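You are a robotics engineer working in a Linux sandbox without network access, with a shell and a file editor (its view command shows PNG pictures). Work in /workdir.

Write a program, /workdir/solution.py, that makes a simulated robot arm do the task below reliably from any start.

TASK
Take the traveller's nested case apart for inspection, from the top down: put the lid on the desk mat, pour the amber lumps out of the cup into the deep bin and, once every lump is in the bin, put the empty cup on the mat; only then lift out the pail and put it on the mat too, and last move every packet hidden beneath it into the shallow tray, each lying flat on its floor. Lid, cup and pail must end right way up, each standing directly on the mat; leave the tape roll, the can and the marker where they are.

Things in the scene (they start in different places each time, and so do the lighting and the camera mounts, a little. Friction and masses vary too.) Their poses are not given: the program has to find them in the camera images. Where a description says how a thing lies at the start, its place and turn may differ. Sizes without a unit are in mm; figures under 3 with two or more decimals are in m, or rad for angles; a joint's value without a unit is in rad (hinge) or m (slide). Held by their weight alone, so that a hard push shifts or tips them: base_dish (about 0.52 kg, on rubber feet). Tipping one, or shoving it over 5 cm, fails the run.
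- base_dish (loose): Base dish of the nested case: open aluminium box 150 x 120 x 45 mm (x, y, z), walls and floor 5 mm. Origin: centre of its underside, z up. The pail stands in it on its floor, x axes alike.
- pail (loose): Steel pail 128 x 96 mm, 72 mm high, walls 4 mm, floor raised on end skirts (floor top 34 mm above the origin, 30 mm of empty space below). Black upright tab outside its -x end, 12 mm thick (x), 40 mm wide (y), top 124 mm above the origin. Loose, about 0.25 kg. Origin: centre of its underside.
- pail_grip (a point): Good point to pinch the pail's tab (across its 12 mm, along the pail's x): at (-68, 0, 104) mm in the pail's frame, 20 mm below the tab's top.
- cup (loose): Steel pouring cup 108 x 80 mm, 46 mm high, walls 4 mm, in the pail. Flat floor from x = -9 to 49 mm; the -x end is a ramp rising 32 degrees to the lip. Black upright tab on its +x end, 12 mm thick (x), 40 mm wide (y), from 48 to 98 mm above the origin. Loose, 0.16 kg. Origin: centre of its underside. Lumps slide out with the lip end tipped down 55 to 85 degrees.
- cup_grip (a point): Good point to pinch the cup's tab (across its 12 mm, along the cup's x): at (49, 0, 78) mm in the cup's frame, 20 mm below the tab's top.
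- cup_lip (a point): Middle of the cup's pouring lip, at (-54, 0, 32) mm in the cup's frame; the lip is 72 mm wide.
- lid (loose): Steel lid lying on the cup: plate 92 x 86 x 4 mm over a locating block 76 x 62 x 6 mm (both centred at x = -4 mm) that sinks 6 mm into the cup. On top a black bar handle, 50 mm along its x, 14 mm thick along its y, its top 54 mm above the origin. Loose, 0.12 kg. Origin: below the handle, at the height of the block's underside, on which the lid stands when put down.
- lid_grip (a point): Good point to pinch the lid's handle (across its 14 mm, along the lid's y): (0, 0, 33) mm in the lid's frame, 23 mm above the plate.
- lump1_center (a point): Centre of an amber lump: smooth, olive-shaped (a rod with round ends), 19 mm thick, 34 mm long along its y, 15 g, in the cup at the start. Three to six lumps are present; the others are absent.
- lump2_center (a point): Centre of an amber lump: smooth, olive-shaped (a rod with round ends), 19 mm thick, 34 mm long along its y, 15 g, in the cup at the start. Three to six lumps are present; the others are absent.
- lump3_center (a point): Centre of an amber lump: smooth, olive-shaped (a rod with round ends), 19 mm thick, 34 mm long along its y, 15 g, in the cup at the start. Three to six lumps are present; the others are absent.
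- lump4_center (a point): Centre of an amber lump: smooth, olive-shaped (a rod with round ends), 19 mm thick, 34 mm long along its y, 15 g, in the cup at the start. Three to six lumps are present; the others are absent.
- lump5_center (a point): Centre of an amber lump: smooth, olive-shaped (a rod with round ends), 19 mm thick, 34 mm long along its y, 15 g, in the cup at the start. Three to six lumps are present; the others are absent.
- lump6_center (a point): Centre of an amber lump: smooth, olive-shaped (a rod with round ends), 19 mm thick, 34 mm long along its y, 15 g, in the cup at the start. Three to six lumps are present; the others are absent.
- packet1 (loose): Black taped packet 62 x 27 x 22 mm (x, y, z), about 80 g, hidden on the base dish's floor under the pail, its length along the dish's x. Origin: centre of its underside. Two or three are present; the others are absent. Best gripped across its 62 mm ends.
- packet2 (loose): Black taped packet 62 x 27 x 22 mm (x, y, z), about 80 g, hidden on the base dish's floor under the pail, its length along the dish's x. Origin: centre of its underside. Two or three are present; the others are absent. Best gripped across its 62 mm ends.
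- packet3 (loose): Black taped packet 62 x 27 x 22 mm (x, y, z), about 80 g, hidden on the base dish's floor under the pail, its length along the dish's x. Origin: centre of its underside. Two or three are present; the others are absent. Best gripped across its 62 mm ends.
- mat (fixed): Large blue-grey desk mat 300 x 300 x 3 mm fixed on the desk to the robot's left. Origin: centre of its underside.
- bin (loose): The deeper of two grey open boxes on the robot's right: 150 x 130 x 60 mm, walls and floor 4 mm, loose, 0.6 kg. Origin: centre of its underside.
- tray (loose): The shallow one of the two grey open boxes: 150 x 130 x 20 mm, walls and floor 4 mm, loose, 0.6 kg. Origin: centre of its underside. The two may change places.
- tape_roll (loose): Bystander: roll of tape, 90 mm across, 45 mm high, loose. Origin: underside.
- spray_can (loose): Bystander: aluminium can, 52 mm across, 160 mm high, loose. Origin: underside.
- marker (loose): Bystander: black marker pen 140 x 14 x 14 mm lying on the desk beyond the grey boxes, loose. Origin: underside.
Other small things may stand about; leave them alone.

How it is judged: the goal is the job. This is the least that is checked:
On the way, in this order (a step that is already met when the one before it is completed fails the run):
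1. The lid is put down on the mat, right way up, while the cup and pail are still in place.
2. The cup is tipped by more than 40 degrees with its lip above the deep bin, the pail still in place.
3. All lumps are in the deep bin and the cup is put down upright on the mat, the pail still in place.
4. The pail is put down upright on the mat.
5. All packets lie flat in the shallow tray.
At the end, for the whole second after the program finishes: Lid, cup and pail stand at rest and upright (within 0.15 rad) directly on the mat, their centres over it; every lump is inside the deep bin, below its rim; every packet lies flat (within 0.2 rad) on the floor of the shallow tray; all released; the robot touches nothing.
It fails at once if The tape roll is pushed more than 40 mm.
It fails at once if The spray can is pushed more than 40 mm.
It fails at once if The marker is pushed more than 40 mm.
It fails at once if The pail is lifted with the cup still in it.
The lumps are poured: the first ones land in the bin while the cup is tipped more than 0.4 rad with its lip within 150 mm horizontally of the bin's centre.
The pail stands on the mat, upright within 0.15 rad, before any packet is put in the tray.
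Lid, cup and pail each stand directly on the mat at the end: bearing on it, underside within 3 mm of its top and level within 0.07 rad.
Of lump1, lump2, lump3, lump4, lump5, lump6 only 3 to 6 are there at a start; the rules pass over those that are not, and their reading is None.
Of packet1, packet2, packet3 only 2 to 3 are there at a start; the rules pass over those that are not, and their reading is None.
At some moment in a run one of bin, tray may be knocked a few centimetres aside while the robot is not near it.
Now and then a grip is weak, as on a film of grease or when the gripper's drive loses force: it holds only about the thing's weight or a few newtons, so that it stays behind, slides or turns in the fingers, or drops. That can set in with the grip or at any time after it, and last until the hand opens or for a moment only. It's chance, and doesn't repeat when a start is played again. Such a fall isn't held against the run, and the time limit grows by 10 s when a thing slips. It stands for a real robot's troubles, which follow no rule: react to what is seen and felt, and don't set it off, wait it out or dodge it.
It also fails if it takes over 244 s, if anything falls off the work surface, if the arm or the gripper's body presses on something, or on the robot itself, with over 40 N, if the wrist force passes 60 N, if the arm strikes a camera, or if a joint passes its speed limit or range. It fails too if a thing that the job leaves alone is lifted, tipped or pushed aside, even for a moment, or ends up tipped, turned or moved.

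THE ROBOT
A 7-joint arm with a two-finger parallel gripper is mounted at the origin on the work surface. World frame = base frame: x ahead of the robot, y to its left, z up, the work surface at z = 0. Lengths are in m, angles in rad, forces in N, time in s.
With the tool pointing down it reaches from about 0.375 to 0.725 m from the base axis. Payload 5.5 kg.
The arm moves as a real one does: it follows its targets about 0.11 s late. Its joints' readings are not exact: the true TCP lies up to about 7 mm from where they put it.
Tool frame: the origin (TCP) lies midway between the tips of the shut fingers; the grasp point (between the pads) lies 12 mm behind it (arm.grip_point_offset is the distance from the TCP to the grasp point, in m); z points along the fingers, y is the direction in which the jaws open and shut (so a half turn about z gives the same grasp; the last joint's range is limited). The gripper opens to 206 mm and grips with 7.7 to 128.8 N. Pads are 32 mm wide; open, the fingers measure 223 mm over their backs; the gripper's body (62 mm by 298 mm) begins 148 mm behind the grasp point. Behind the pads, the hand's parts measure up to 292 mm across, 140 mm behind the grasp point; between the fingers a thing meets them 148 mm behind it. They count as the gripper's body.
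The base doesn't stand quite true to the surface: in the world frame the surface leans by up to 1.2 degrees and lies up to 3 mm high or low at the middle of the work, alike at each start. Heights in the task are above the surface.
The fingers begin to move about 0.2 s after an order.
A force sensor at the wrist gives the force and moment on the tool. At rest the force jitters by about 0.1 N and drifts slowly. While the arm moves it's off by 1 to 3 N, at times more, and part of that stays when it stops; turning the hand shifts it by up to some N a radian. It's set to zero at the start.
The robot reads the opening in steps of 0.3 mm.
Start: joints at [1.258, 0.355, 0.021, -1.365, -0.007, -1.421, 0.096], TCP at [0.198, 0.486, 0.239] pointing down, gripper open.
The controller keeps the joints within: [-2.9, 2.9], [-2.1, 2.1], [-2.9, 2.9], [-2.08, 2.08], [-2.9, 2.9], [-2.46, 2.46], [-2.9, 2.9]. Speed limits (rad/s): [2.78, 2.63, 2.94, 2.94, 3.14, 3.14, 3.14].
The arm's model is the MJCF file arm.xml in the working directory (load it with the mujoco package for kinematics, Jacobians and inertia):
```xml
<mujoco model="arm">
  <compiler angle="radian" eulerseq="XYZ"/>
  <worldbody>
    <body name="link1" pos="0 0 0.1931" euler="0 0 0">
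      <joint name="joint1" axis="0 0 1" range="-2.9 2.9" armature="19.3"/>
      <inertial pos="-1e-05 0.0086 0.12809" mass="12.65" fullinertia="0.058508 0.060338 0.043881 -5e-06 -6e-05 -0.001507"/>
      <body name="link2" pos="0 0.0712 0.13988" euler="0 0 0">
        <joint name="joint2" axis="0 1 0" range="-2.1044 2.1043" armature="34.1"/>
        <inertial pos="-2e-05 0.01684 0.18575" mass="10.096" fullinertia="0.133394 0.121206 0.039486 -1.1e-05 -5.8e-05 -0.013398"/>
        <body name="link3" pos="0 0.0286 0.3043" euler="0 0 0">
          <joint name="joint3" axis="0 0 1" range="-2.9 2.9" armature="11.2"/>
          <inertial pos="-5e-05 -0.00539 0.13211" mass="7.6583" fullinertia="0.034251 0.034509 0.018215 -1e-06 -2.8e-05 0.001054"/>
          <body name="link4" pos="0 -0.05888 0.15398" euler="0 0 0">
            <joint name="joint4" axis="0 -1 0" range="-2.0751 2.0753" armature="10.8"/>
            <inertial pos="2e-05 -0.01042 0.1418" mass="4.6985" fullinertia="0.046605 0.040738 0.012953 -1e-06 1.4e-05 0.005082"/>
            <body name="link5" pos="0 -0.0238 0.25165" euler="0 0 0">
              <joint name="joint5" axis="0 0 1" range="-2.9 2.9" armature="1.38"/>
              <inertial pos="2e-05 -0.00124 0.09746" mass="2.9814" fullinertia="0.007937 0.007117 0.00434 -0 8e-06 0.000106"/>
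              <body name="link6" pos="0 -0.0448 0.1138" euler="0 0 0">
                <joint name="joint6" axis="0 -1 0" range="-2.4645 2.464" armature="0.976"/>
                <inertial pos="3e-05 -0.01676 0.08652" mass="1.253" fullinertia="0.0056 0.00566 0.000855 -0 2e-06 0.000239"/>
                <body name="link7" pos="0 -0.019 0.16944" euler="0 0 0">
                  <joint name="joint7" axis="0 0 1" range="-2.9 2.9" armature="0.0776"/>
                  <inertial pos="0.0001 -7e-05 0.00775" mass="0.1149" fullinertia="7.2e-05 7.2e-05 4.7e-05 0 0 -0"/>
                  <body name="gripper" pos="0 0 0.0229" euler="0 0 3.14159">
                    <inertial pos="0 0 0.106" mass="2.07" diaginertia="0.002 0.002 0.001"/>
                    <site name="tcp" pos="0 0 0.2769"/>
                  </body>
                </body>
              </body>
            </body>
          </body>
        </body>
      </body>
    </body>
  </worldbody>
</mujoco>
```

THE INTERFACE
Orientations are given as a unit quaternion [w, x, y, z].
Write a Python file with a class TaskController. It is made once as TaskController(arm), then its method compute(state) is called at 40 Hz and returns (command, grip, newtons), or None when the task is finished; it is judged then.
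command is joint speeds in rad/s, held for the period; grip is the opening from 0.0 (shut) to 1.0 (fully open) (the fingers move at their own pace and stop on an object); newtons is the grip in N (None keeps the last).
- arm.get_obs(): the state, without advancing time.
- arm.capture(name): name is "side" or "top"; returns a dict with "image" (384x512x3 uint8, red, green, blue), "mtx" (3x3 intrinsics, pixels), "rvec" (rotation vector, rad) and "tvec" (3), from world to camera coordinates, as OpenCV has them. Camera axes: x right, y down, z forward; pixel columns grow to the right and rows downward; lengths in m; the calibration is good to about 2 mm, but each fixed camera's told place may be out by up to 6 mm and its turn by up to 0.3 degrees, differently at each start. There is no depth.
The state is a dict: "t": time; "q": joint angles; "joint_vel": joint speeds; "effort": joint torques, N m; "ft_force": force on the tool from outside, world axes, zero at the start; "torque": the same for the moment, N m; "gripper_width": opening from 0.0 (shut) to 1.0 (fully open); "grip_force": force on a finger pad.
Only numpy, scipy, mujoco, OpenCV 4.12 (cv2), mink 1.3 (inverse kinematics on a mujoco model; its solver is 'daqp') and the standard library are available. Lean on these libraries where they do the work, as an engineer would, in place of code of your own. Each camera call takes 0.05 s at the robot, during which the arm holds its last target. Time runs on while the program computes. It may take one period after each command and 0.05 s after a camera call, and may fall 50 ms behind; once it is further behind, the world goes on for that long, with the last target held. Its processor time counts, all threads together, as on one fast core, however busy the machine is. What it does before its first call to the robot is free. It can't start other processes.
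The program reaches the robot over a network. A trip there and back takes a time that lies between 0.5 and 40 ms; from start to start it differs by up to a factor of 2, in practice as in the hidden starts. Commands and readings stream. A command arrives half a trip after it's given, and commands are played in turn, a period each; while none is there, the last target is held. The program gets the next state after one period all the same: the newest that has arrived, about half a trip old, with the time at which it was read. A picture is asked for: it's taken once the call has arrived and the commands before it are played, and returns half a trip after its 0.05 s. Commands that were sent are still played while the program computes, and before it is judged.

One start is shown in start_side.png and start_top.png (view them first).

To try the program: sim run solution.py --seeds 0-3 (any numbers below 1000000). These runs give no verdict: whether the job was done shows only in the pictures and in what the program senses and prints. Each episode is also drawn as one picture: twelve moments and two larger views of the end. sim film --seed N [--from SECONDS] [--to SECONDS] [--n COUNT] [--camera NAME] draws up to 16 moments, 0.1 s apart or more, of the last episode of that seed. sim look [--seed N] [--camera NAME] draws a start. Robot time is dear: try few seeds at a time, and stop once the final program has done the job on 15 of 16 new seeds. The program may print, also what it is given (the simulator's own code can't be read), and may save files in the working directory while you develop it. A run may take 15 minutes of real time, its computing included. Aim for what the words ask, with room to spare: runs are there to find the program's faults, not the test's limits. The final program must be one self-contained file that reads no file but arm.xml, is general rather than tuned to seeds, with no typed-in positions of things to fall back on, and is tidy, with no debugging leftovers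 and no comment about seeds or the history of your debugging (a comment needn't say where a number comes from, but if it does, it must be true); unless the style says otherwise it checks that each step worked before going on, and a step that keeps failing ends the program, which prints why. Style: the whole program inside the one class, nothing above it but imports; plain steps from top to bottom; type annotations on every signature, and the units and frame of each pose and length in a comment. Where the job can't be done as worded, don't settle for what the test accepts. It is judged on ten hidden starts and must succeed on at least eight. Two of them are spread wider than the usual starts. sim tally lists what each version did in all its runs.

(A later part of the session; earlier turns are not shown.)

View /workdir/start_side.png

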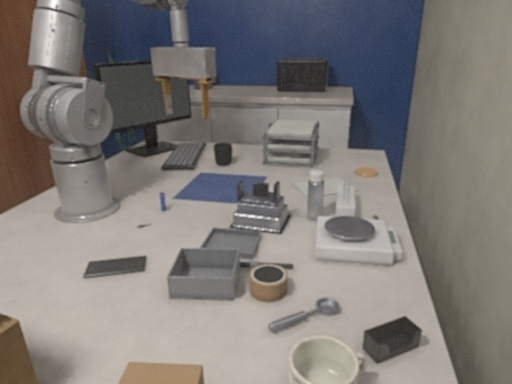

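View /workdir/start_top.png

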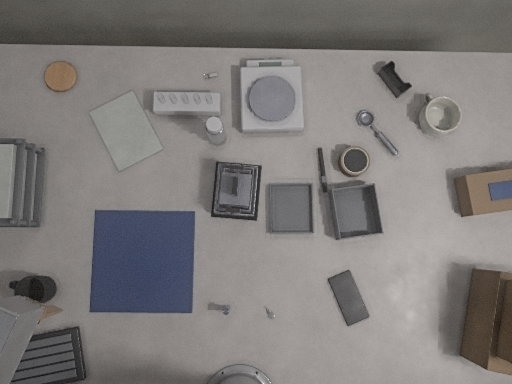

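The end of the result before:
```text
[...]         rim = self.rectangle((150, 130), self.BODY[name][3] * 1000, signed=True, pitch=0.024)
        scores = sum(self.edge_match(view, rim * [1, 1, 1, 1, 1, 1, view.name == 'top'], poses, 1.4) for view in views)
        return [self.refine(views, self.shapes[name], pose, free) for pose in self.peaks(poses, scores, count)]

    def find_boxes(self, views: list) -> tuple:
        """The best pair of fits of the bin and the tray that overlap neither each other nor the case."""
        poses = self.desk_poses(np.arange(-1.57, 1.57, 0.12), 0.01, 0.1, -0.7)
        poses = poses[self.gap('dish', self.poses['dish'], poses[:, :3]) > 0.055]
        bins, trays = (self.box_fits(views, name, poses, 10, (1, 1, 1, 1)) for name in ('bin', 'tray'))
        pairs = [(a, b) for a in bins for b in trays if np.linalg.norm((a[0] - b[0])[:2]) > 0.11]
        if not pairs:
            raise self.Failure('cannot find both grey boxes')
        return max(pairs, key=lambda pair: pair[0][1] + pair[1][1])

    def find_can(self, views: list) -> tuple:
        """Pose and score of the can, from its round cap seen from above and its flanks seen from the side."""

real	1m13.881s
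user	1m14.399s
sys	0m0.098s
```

```bash
cd /workdir; sim --help; sim tally --help; ls /tmp/bash_jobs.*/ | wc -l; grep -l "seed 10[0-7]:" /tmp/bash_jobs.*/*/stdout | head
```

```text
usage: sim [-h] {run,look,film,tally} ...

positional arguments:
  {run,look,film,tally}

options:
  -h, --help            show this help message and exit
usage: sim tally [-h] [program]

positional arguments:
  program

options:
  -h, --help  show this help message and exit
1
```

```bash
cd /workdir; cat dev/wrap.py dev/off.py; ls pics | grep -E "_10[0-7]"
```

```text

import pickle, time, traceback
Base=TaskController
class TaskController(Base):
    def __init__(s,arm):
        super().__init__(arm);s.log=[];s.shots=[];s.id=f'{time.time():.4f}';print('ID',s.id)
    def view(s,camera,earlier=None):
        v=super().view(camera,earlier)
        if not earlier:
            import sys
            s.shots.append(dict(shot=v.shot,name=camera,state=s.state,who=sys._getframe(1).f_code.co_name,poses=dict(s.poses),held=s.held,hand=s.hand,grasp=getattr(s,'grasp',None),opening=s.opening))
        return v
    def dump(s):
        pickle.dump(dict(log=s.log,shots=s.shots,shift=s.camera_shift,desk=s.desk,mat=getattr(s,'mat',None)),open(f'/workdir/data/r_{s.id}.pkl','wb'))
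    def compute(s,state):
        try: r=super().compute(state)
        except Exception: print(traceback.format_exc()[-700:]);r=None
        s.log.append(dict(state,hand=s.hand,held=s.held,opening=s.opening,force=s.force))
        if r is None or (np.linalg.norm(state['ft_force'])>45): s.dump()
        return r
import pickle,time,sys,os
os.chdir('/workdir');sys.path[:0]=['/tmp','/workdir']
from lib import save
from solution import *
np.set_printoptions(suppress=True,linewidth=200,precision=3)
class A:
    def capture(s,n): return s.p[n]
def draw(c,v,items,box,k=3):
    x,y,w,h=box;x=int(np.clip(x,0,512-w));y=int(np.clip(y,0,384-h));im=cv2.resize(v.image[y:y+h,x:x+w],None,fx=k,fy=k,interpolation=cv2.INTER_CUBIC)
    for P in items:
        for u in c.project(v,P): cv2.circle(im,tuple(((u-[x,y]+.5)*k).astype(int)),1,(255,0,0),-1)
    return im
def around(c,v,p,items,w=80,k=4):
    u=c.project(v,np.array(p[:3]));return draw(c,v,items,(u[0]-w/2,u[1]-w/2,w,w),k)
def tile(o,n,name='a'):
    o=o+[o[0]*0]*(-len(o)%n);save(name,np.vstack([np.hstack(o[k:k+n]) for k in range(0,len(o),n)]))
def load(i):
    d=pickle.load(open(f'data/run{i}.pkl','rb'));c=TaskController(A());c.camera_shift=d['shift'];c.desk=d['desk'];c.mat=d['mat'];c.state=d['shots'][0]['state']
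    c.first_views=[getv(c,s) for s in d['shots'][:2]]
    return c,d
def getv(c,s):
    c.arm.p={s['name']:s['shot']};c.state=s['state'];c.poses=dict(s['poses']);c.held=s['held'];c.hand=s['hand'];c.grasp=s['grasp'] if not isinstance(s['grasp'],np.ndarray) else c.changed(c.GRASP[s['held'] or 'lid'],tcp=s['grasp'][:3],yaw=s['grasp'][3]);c.opening=s['opening'];return c.view(s['name'])
film_65_100.png
film_65_101.png
film_65_102.png
film_65_103.png
film_65_104.png
film_65_105.png
film_65_106.png
film_65_107.png
film_69_101.png
film_69_103.png
```

```bash
cd /workdir; cat > dev/t15.py <<'P'
from off import *
o=[]
for i in map(int,sys.argv[1:]):
    d=pickle.load(open(f'data/run{i}.pkl','rb'));t=[s for s in d['shots'] if s['name']=='top']
    a,b=t[0]['shot']['image'],t[-1]['shot']['image']
    g=lambda x:x.mean(2)
    o.append(np.dstack([g(a),g(b),g(b)]).astype(np.float32))
tile(o,3)
P
python dev/t15.py 100 102 104 106 107
```

View /tmp/a.png

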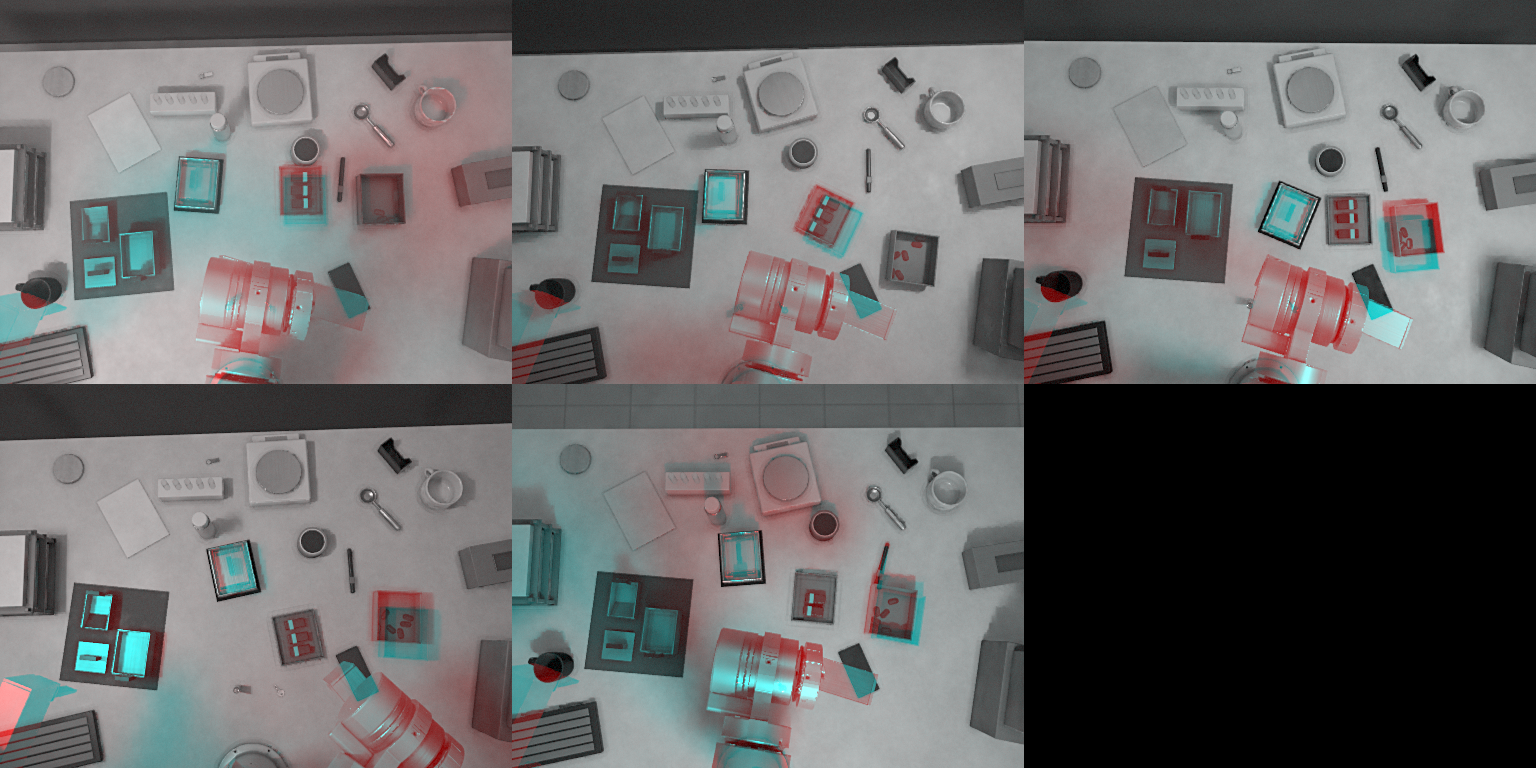

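```bash
cd /workdir; cat > dev/t16.py <<'P'
from off import *
d=pickle.load(open(f'data/run{sys.argv[1]}.pkl','rb'));o=[]
for s in d['shots']:
    if s['name']=='top':
        im=cv2.resize(s['shot']['image'][90:290,280:480],None,fx=1.5,fy=1.5);cv2.putText(im,f"{s['state']['t']:.0f} {s['who']} {s['hand'][:2].round(2)}",(2,14),0,.45,(255,0,0));o.append(im.astype(np.float32))
tile(o[:10],5)
P
python dev/t16.py 107
```

View /tmp/a.png

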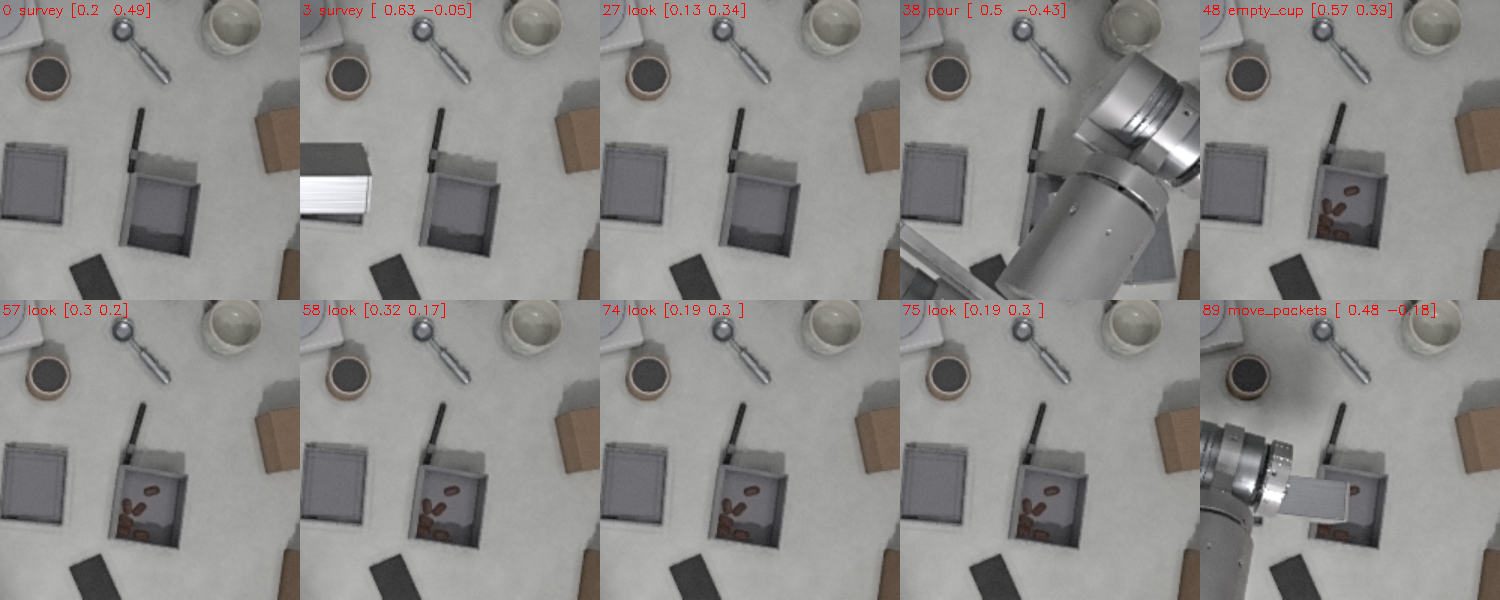

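```bash
cd /workdir; python - <<'P'
import pickle,numpy as np
np.set_printoptions(suppress=True,precision=2,linewidth=200)
import sys;sys.path.insert(0,'/workdir')
d=pickle.load(open('data/run107.pkl','rb'))
for l in d['log'][::12]:
    if 37<l['t']<49: print(round(l['t'],1),l['hand'],np.array(l['ft_force']))
P
sim film --seed 107 --from 38 --to 49 --n 12 --camera top
```

```text
37.1 [ 0.5  -0.42  0.18 -3.06  0.    0.  ] [-3.74  3.24 -2.93]
37.4 [ 0.5  -0.43  0.18 -3.06  0.    0.  ] [-3.91  1.16 -2.37]
38.0 [ 0.5  -0.43  0.18 -3.06  0.    0.  ] [-3.12  3.27 -2.66]
38.3 [ 0.51 -0.43  0.16 -3.06  0.05  0.  ] [-3.92  1.03 -0.88]
38.6 [ 0.54 -0.43  0.17 -3.06  0.2   0.  ] [-2.82  2.43 -3.1 ]
38.9 [ 0.56 -0.43  0.17 -3.06  0.35  0.  ] [-2.41  2.87 -2.61]
39.2 [ 0.57 -0.43  0.18 -3.06  0.5   0.  ] [-2.33  2.63 -3.5 ]
39.5 [ 0.56 -0.43  0.18 -3.06  0.65  0.  ] [-2.95  2.82 -4.1 ]
39.8 [ 0.54 -0.43  0.19 -3.06  0.8   0.  ] [-3.18  4.02 -2.19]
40.1 [ 0.53 -0.43  0.19 -3.06  0.95  0.  ] [-2.85  2.68 -3.27]
40.4 [ 0.51 -0.43  0.19 -3.06  1.1   0.  ] [-2.15  3.34 -3.4 ]
40.7 [ 0.5  -0.43  0.19 -3.06  1.19  0.  ] [-3.6   2.68 -3.97]
41.0 [ 0.5  -0.43  0.19 -3.06  1.19  0.  ] [-1.75  3.4  -3.61]
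41.3 [ 0.5  -0.43  0.19 -3.06  1.19  0.  ] [-2.11  3.   -3.6 ]
41.6 [ 0.5  -0.43  0.19 -3.06  1.19  0.  ] [-2.04  3.   -3.96]
41.9 [ 0.51 -0.43  0.19 -3.06  1.12  0.  ] [-2.19  3.28 -3.18]
42.2 [ 0.54 -0.43  0.19 -3.06  0.86  0.  ] [-2.67  3.86 -4.87]
42.5 [ 0.56 -0.43  0.18 -3.06  0.62  0.  ] [-3.12  3.1  -3.61]
42.8 [ 0.56 -0.43  0.17 -3.06  0.35  0.  ] [-2.86  2.48 -3.04]
43.1 [ 0.52 -0.43  0.17 -3.06  0.08  0.  ] [-1.98  2.59 -1.44]
43.4 [ 0.5  -0.43  0.16 -3.06  0.    0.  ] [-3.31  3.29 -1.79]
43.8 [ 0.5  -0.43  0.16 -3.06  0.    0.  ] [-2.95  2.97 -1.52]
44.0 [ 0.5  -0.37  0.16 -3.08  0.    0.  ] [-3.    1.32 -2.12]
44.4 [ 0.51 -0.28  0.15 -3.09  0.    0.  ] [-2.99  3.75 -1.  ]
44.6 [ 0.52 -0.21  0.14 -3.11  0.    0.  ] [-3.74  4.02 -2.43]
45.0 [ 0.52 -0.15  0.14 -3.12  0.    0.  ] [-3.21  3.77 -1.61]
45.2 [ 0.53 -0.09  0.14 -3.13  0.    0.  ] [-2.08  2.36 -1.26]
45.5 [ 0.53 -0.03  0.14 -3.15  0.    0.  ] [-1.97  3.55 -1.88]
45.9 [ 0.54  0.03  0.13 -3.16  0.    0.  ] [-3.29  2.62 -1.46]
46.1 [ 0.54  0.09  0.13 -3.17  0.    0.  ] [-3.91  2.33 -2.18]
46.5 [ 0.55  0.15  0.13 -3.18  0.    0.  ] [-2.61  3.7  -2.39]
46.8 [ 0.55  0.21  0.13 -3.2   0.    0.  ] [-3.64  2.25 -1.61]
47.0 [ 0.56  0.27  0.13 -3.21  0.    0.  ] [-3.35  2.84 -0.87]
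47.4 [ 0.56  0.33  0.13 -3.22  0.    0.  ] [-2.71  2.99 -2.41]
47.6 [ 0.57  0.38  0.13 -3.23  0.    0.  ] [-3.53  3.75 -2.33]
48.0 [ 0.57  0.39  0.13 -3.23  0.    0.  ] [-2.66  2.99 -1.79]
48.5 [ 0.57  0.39  0.13 -3.23  0.    0.  ] [-3.29  3.27 -1.55]
48.8 [ 0.57  0.39  0.13 -3.23  0.    0.  ] [-2.98  3.3  -1.77]
picture: /workdir/pics/part_0_107.png
```

View /workdir/pics/part_0_107.png

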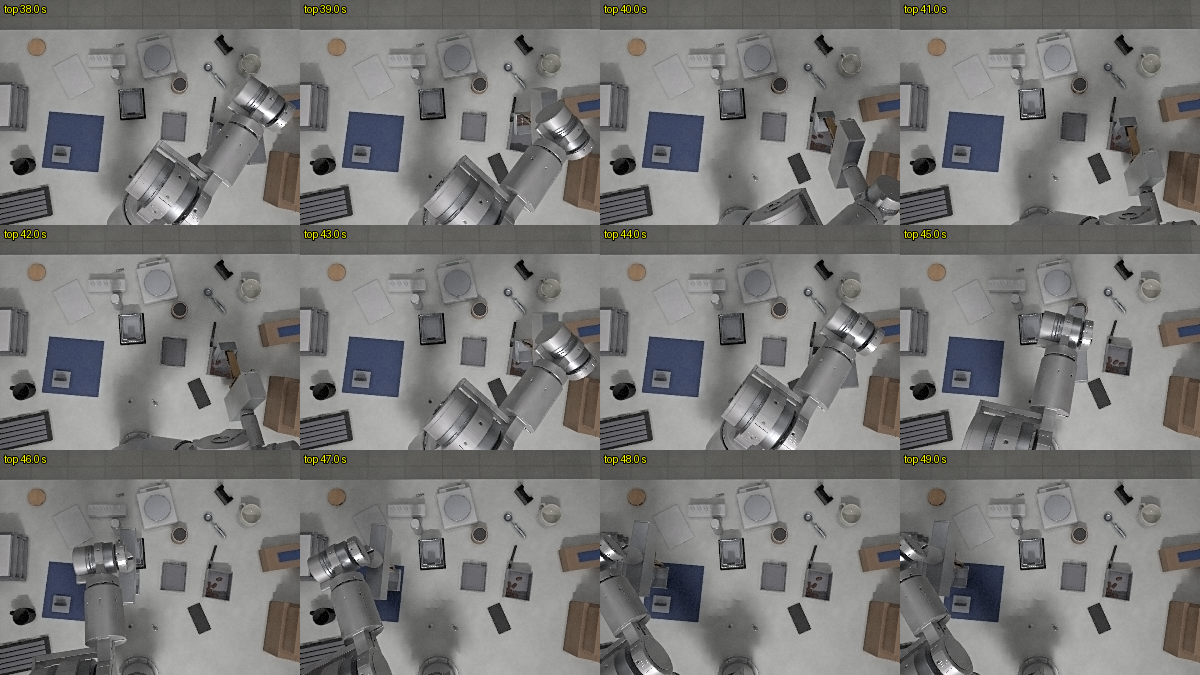

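```bash
cd /workdir; sim film --seed 107 --from 44.8 --to 47 --n 12 --camera top; python - <<'P'
import cv2,numpy as np,glob,os
f=max(glob.glob('pics/part_*107.png'),key=os.path.getmtime);im=cv2.imread(f);h,w=im.shape[0]//3,im.shape[1]//4
t=[cv2.resize(im[r*h+80:r*h+170,c*w+170:c*w+260],None,fx=3.5,fy=3.5,interpolation=cv2.INTER_CUBIC) for r in range(3) for c in range(4)]
for x in t: cv2.line(x,(0,245),(315,245),(0,0,255))
cv2.imwrite('/tmp/a.png',np.vstack([np.hstack(t[k:k+4]) for k in (0,4,8)]))
P
```

View /tmp/a.png

```text
picture: /workdir/pics/part_1_107.png
```

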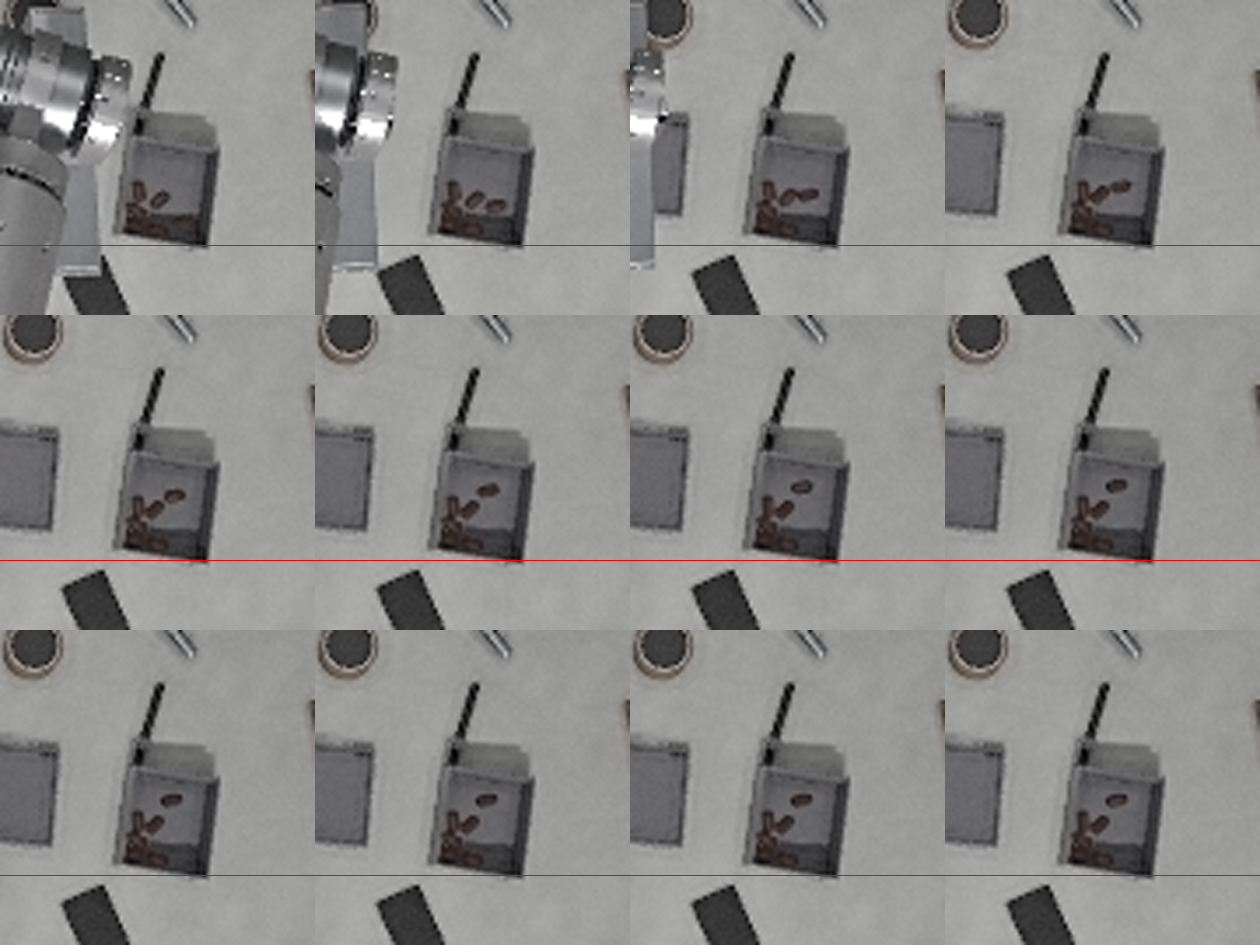

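```bash
cd /workdir; python - <<'P'
import pickle,numpy as np
np.set_printoptions(suppress=True,precision=3,linewidth=200)
d=pickle.load(open('data/run107.pkl','rb'))
for l in d['log'][::2]:
    if 43.7<l['t']<45: print(round(l['t'],2),l['hand'][:3],np.array(l['ft_force']).round(1))
print([ (s['state']['t'],s['poses'].get('bin')) for s in d['shots'][::2]][:7])
P
sim film --seed 107 --from 43.9 --to 45 --n 12 --camera side
```

View /workdir/pics/part_2_107.png

```text
43.75 [ 0.498 -0.429  0.162] [-3.   3.  -1.5]
43.8 [ 0.499 -0.424  0.162] [-3.   2.8 -1.6]
43.85 [ 0.499 -0.416  0.161] [-3.2  1.2 -0.8]
43.9 [ 0.5   -0.406  0.16 ] [-3.4  0.9 -1.9]
43.95 [ 0.501 -0.393  0.158] [-3.2  0.3 -2. ]
44.0 [ 0.502 -0.38   0.157] [-3.2 -0.5 -2.1]
44.05 [ 0.503 -0.366  0.155] [-3.   1.3 -2.1]
44.1 [ 0.505 -0.352  0.154] [-2.9  1.3 -1.9]
44.15 [ 0.506 -0.338  0.152] [-3.4  2.1 -0.9]
44.2 [ 0.507 -0.324  0.151] [-3.8  3.4 -0.9]
44.25 [ 0.508 -0.31   0.149] [-3.4  3.  -1.3]
44.3 [ 0.509 -0.297  0.148] [-2.5  2.9 -1.3]
44.35 [ 0.51  -0.283  0.146] [-3.   3.8 -1. ]
44.4 [ 0.511 -0.269  0.145] [-4.   2.6 -0.5]
44.45 [ 0.513 -0.255  0.144] [-2.7  2.7 -1. ]
44.5 [ 0.514 -0.242  0.142] [-2.5  1.7 -1.4]
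44.55 [ 0.515 -0.23   0.141] [-3.1  3.5 -1.3]
44.6 [ 0.516 -0.219  0.141] [-3.9  3.6 -2.9]
44.65 [ 0.517 -0.208  0.14 ] [-3.7  4.  -2.4]
44.7 [ 0.517 -0.197  0.14 ] [-2.9  5.  -2.3]
44.75 [ 0.518 -0.187  0.14 ] [-2.9  4.9 -2.4]
44.8 [ 0.519 -0.177  0.139] [-2.5  3.2 -2.1]
44.85 [ 0.52  -0.167  0.139] [-2.2  2.3 -1. ]
44.9 [ 0.521 -0.158  0.139] [-2.2  3.1 -1.1]
44.95 [ 0.522 -0.148  0.139] [-3.2  3.8 -1.6]
[(0.0, None), (2.8167, None), (14.5833, array([ 0.465, -0.434,  0.005, -0.19 ])), (26.5083, array([ 0.465, -0.434,  0.005, -0.19 ])), (37.5417, array([ 0.465, -0.434,  0.005, -0.19 ])), (37.5417, array([ 0.465, -0.434,  0.005, -0.19 ])), (48.0, array([ 0.465, -0.434,  0.005, -0.19 ]))]
picture: /workdir/pics/part_2_107.png
```

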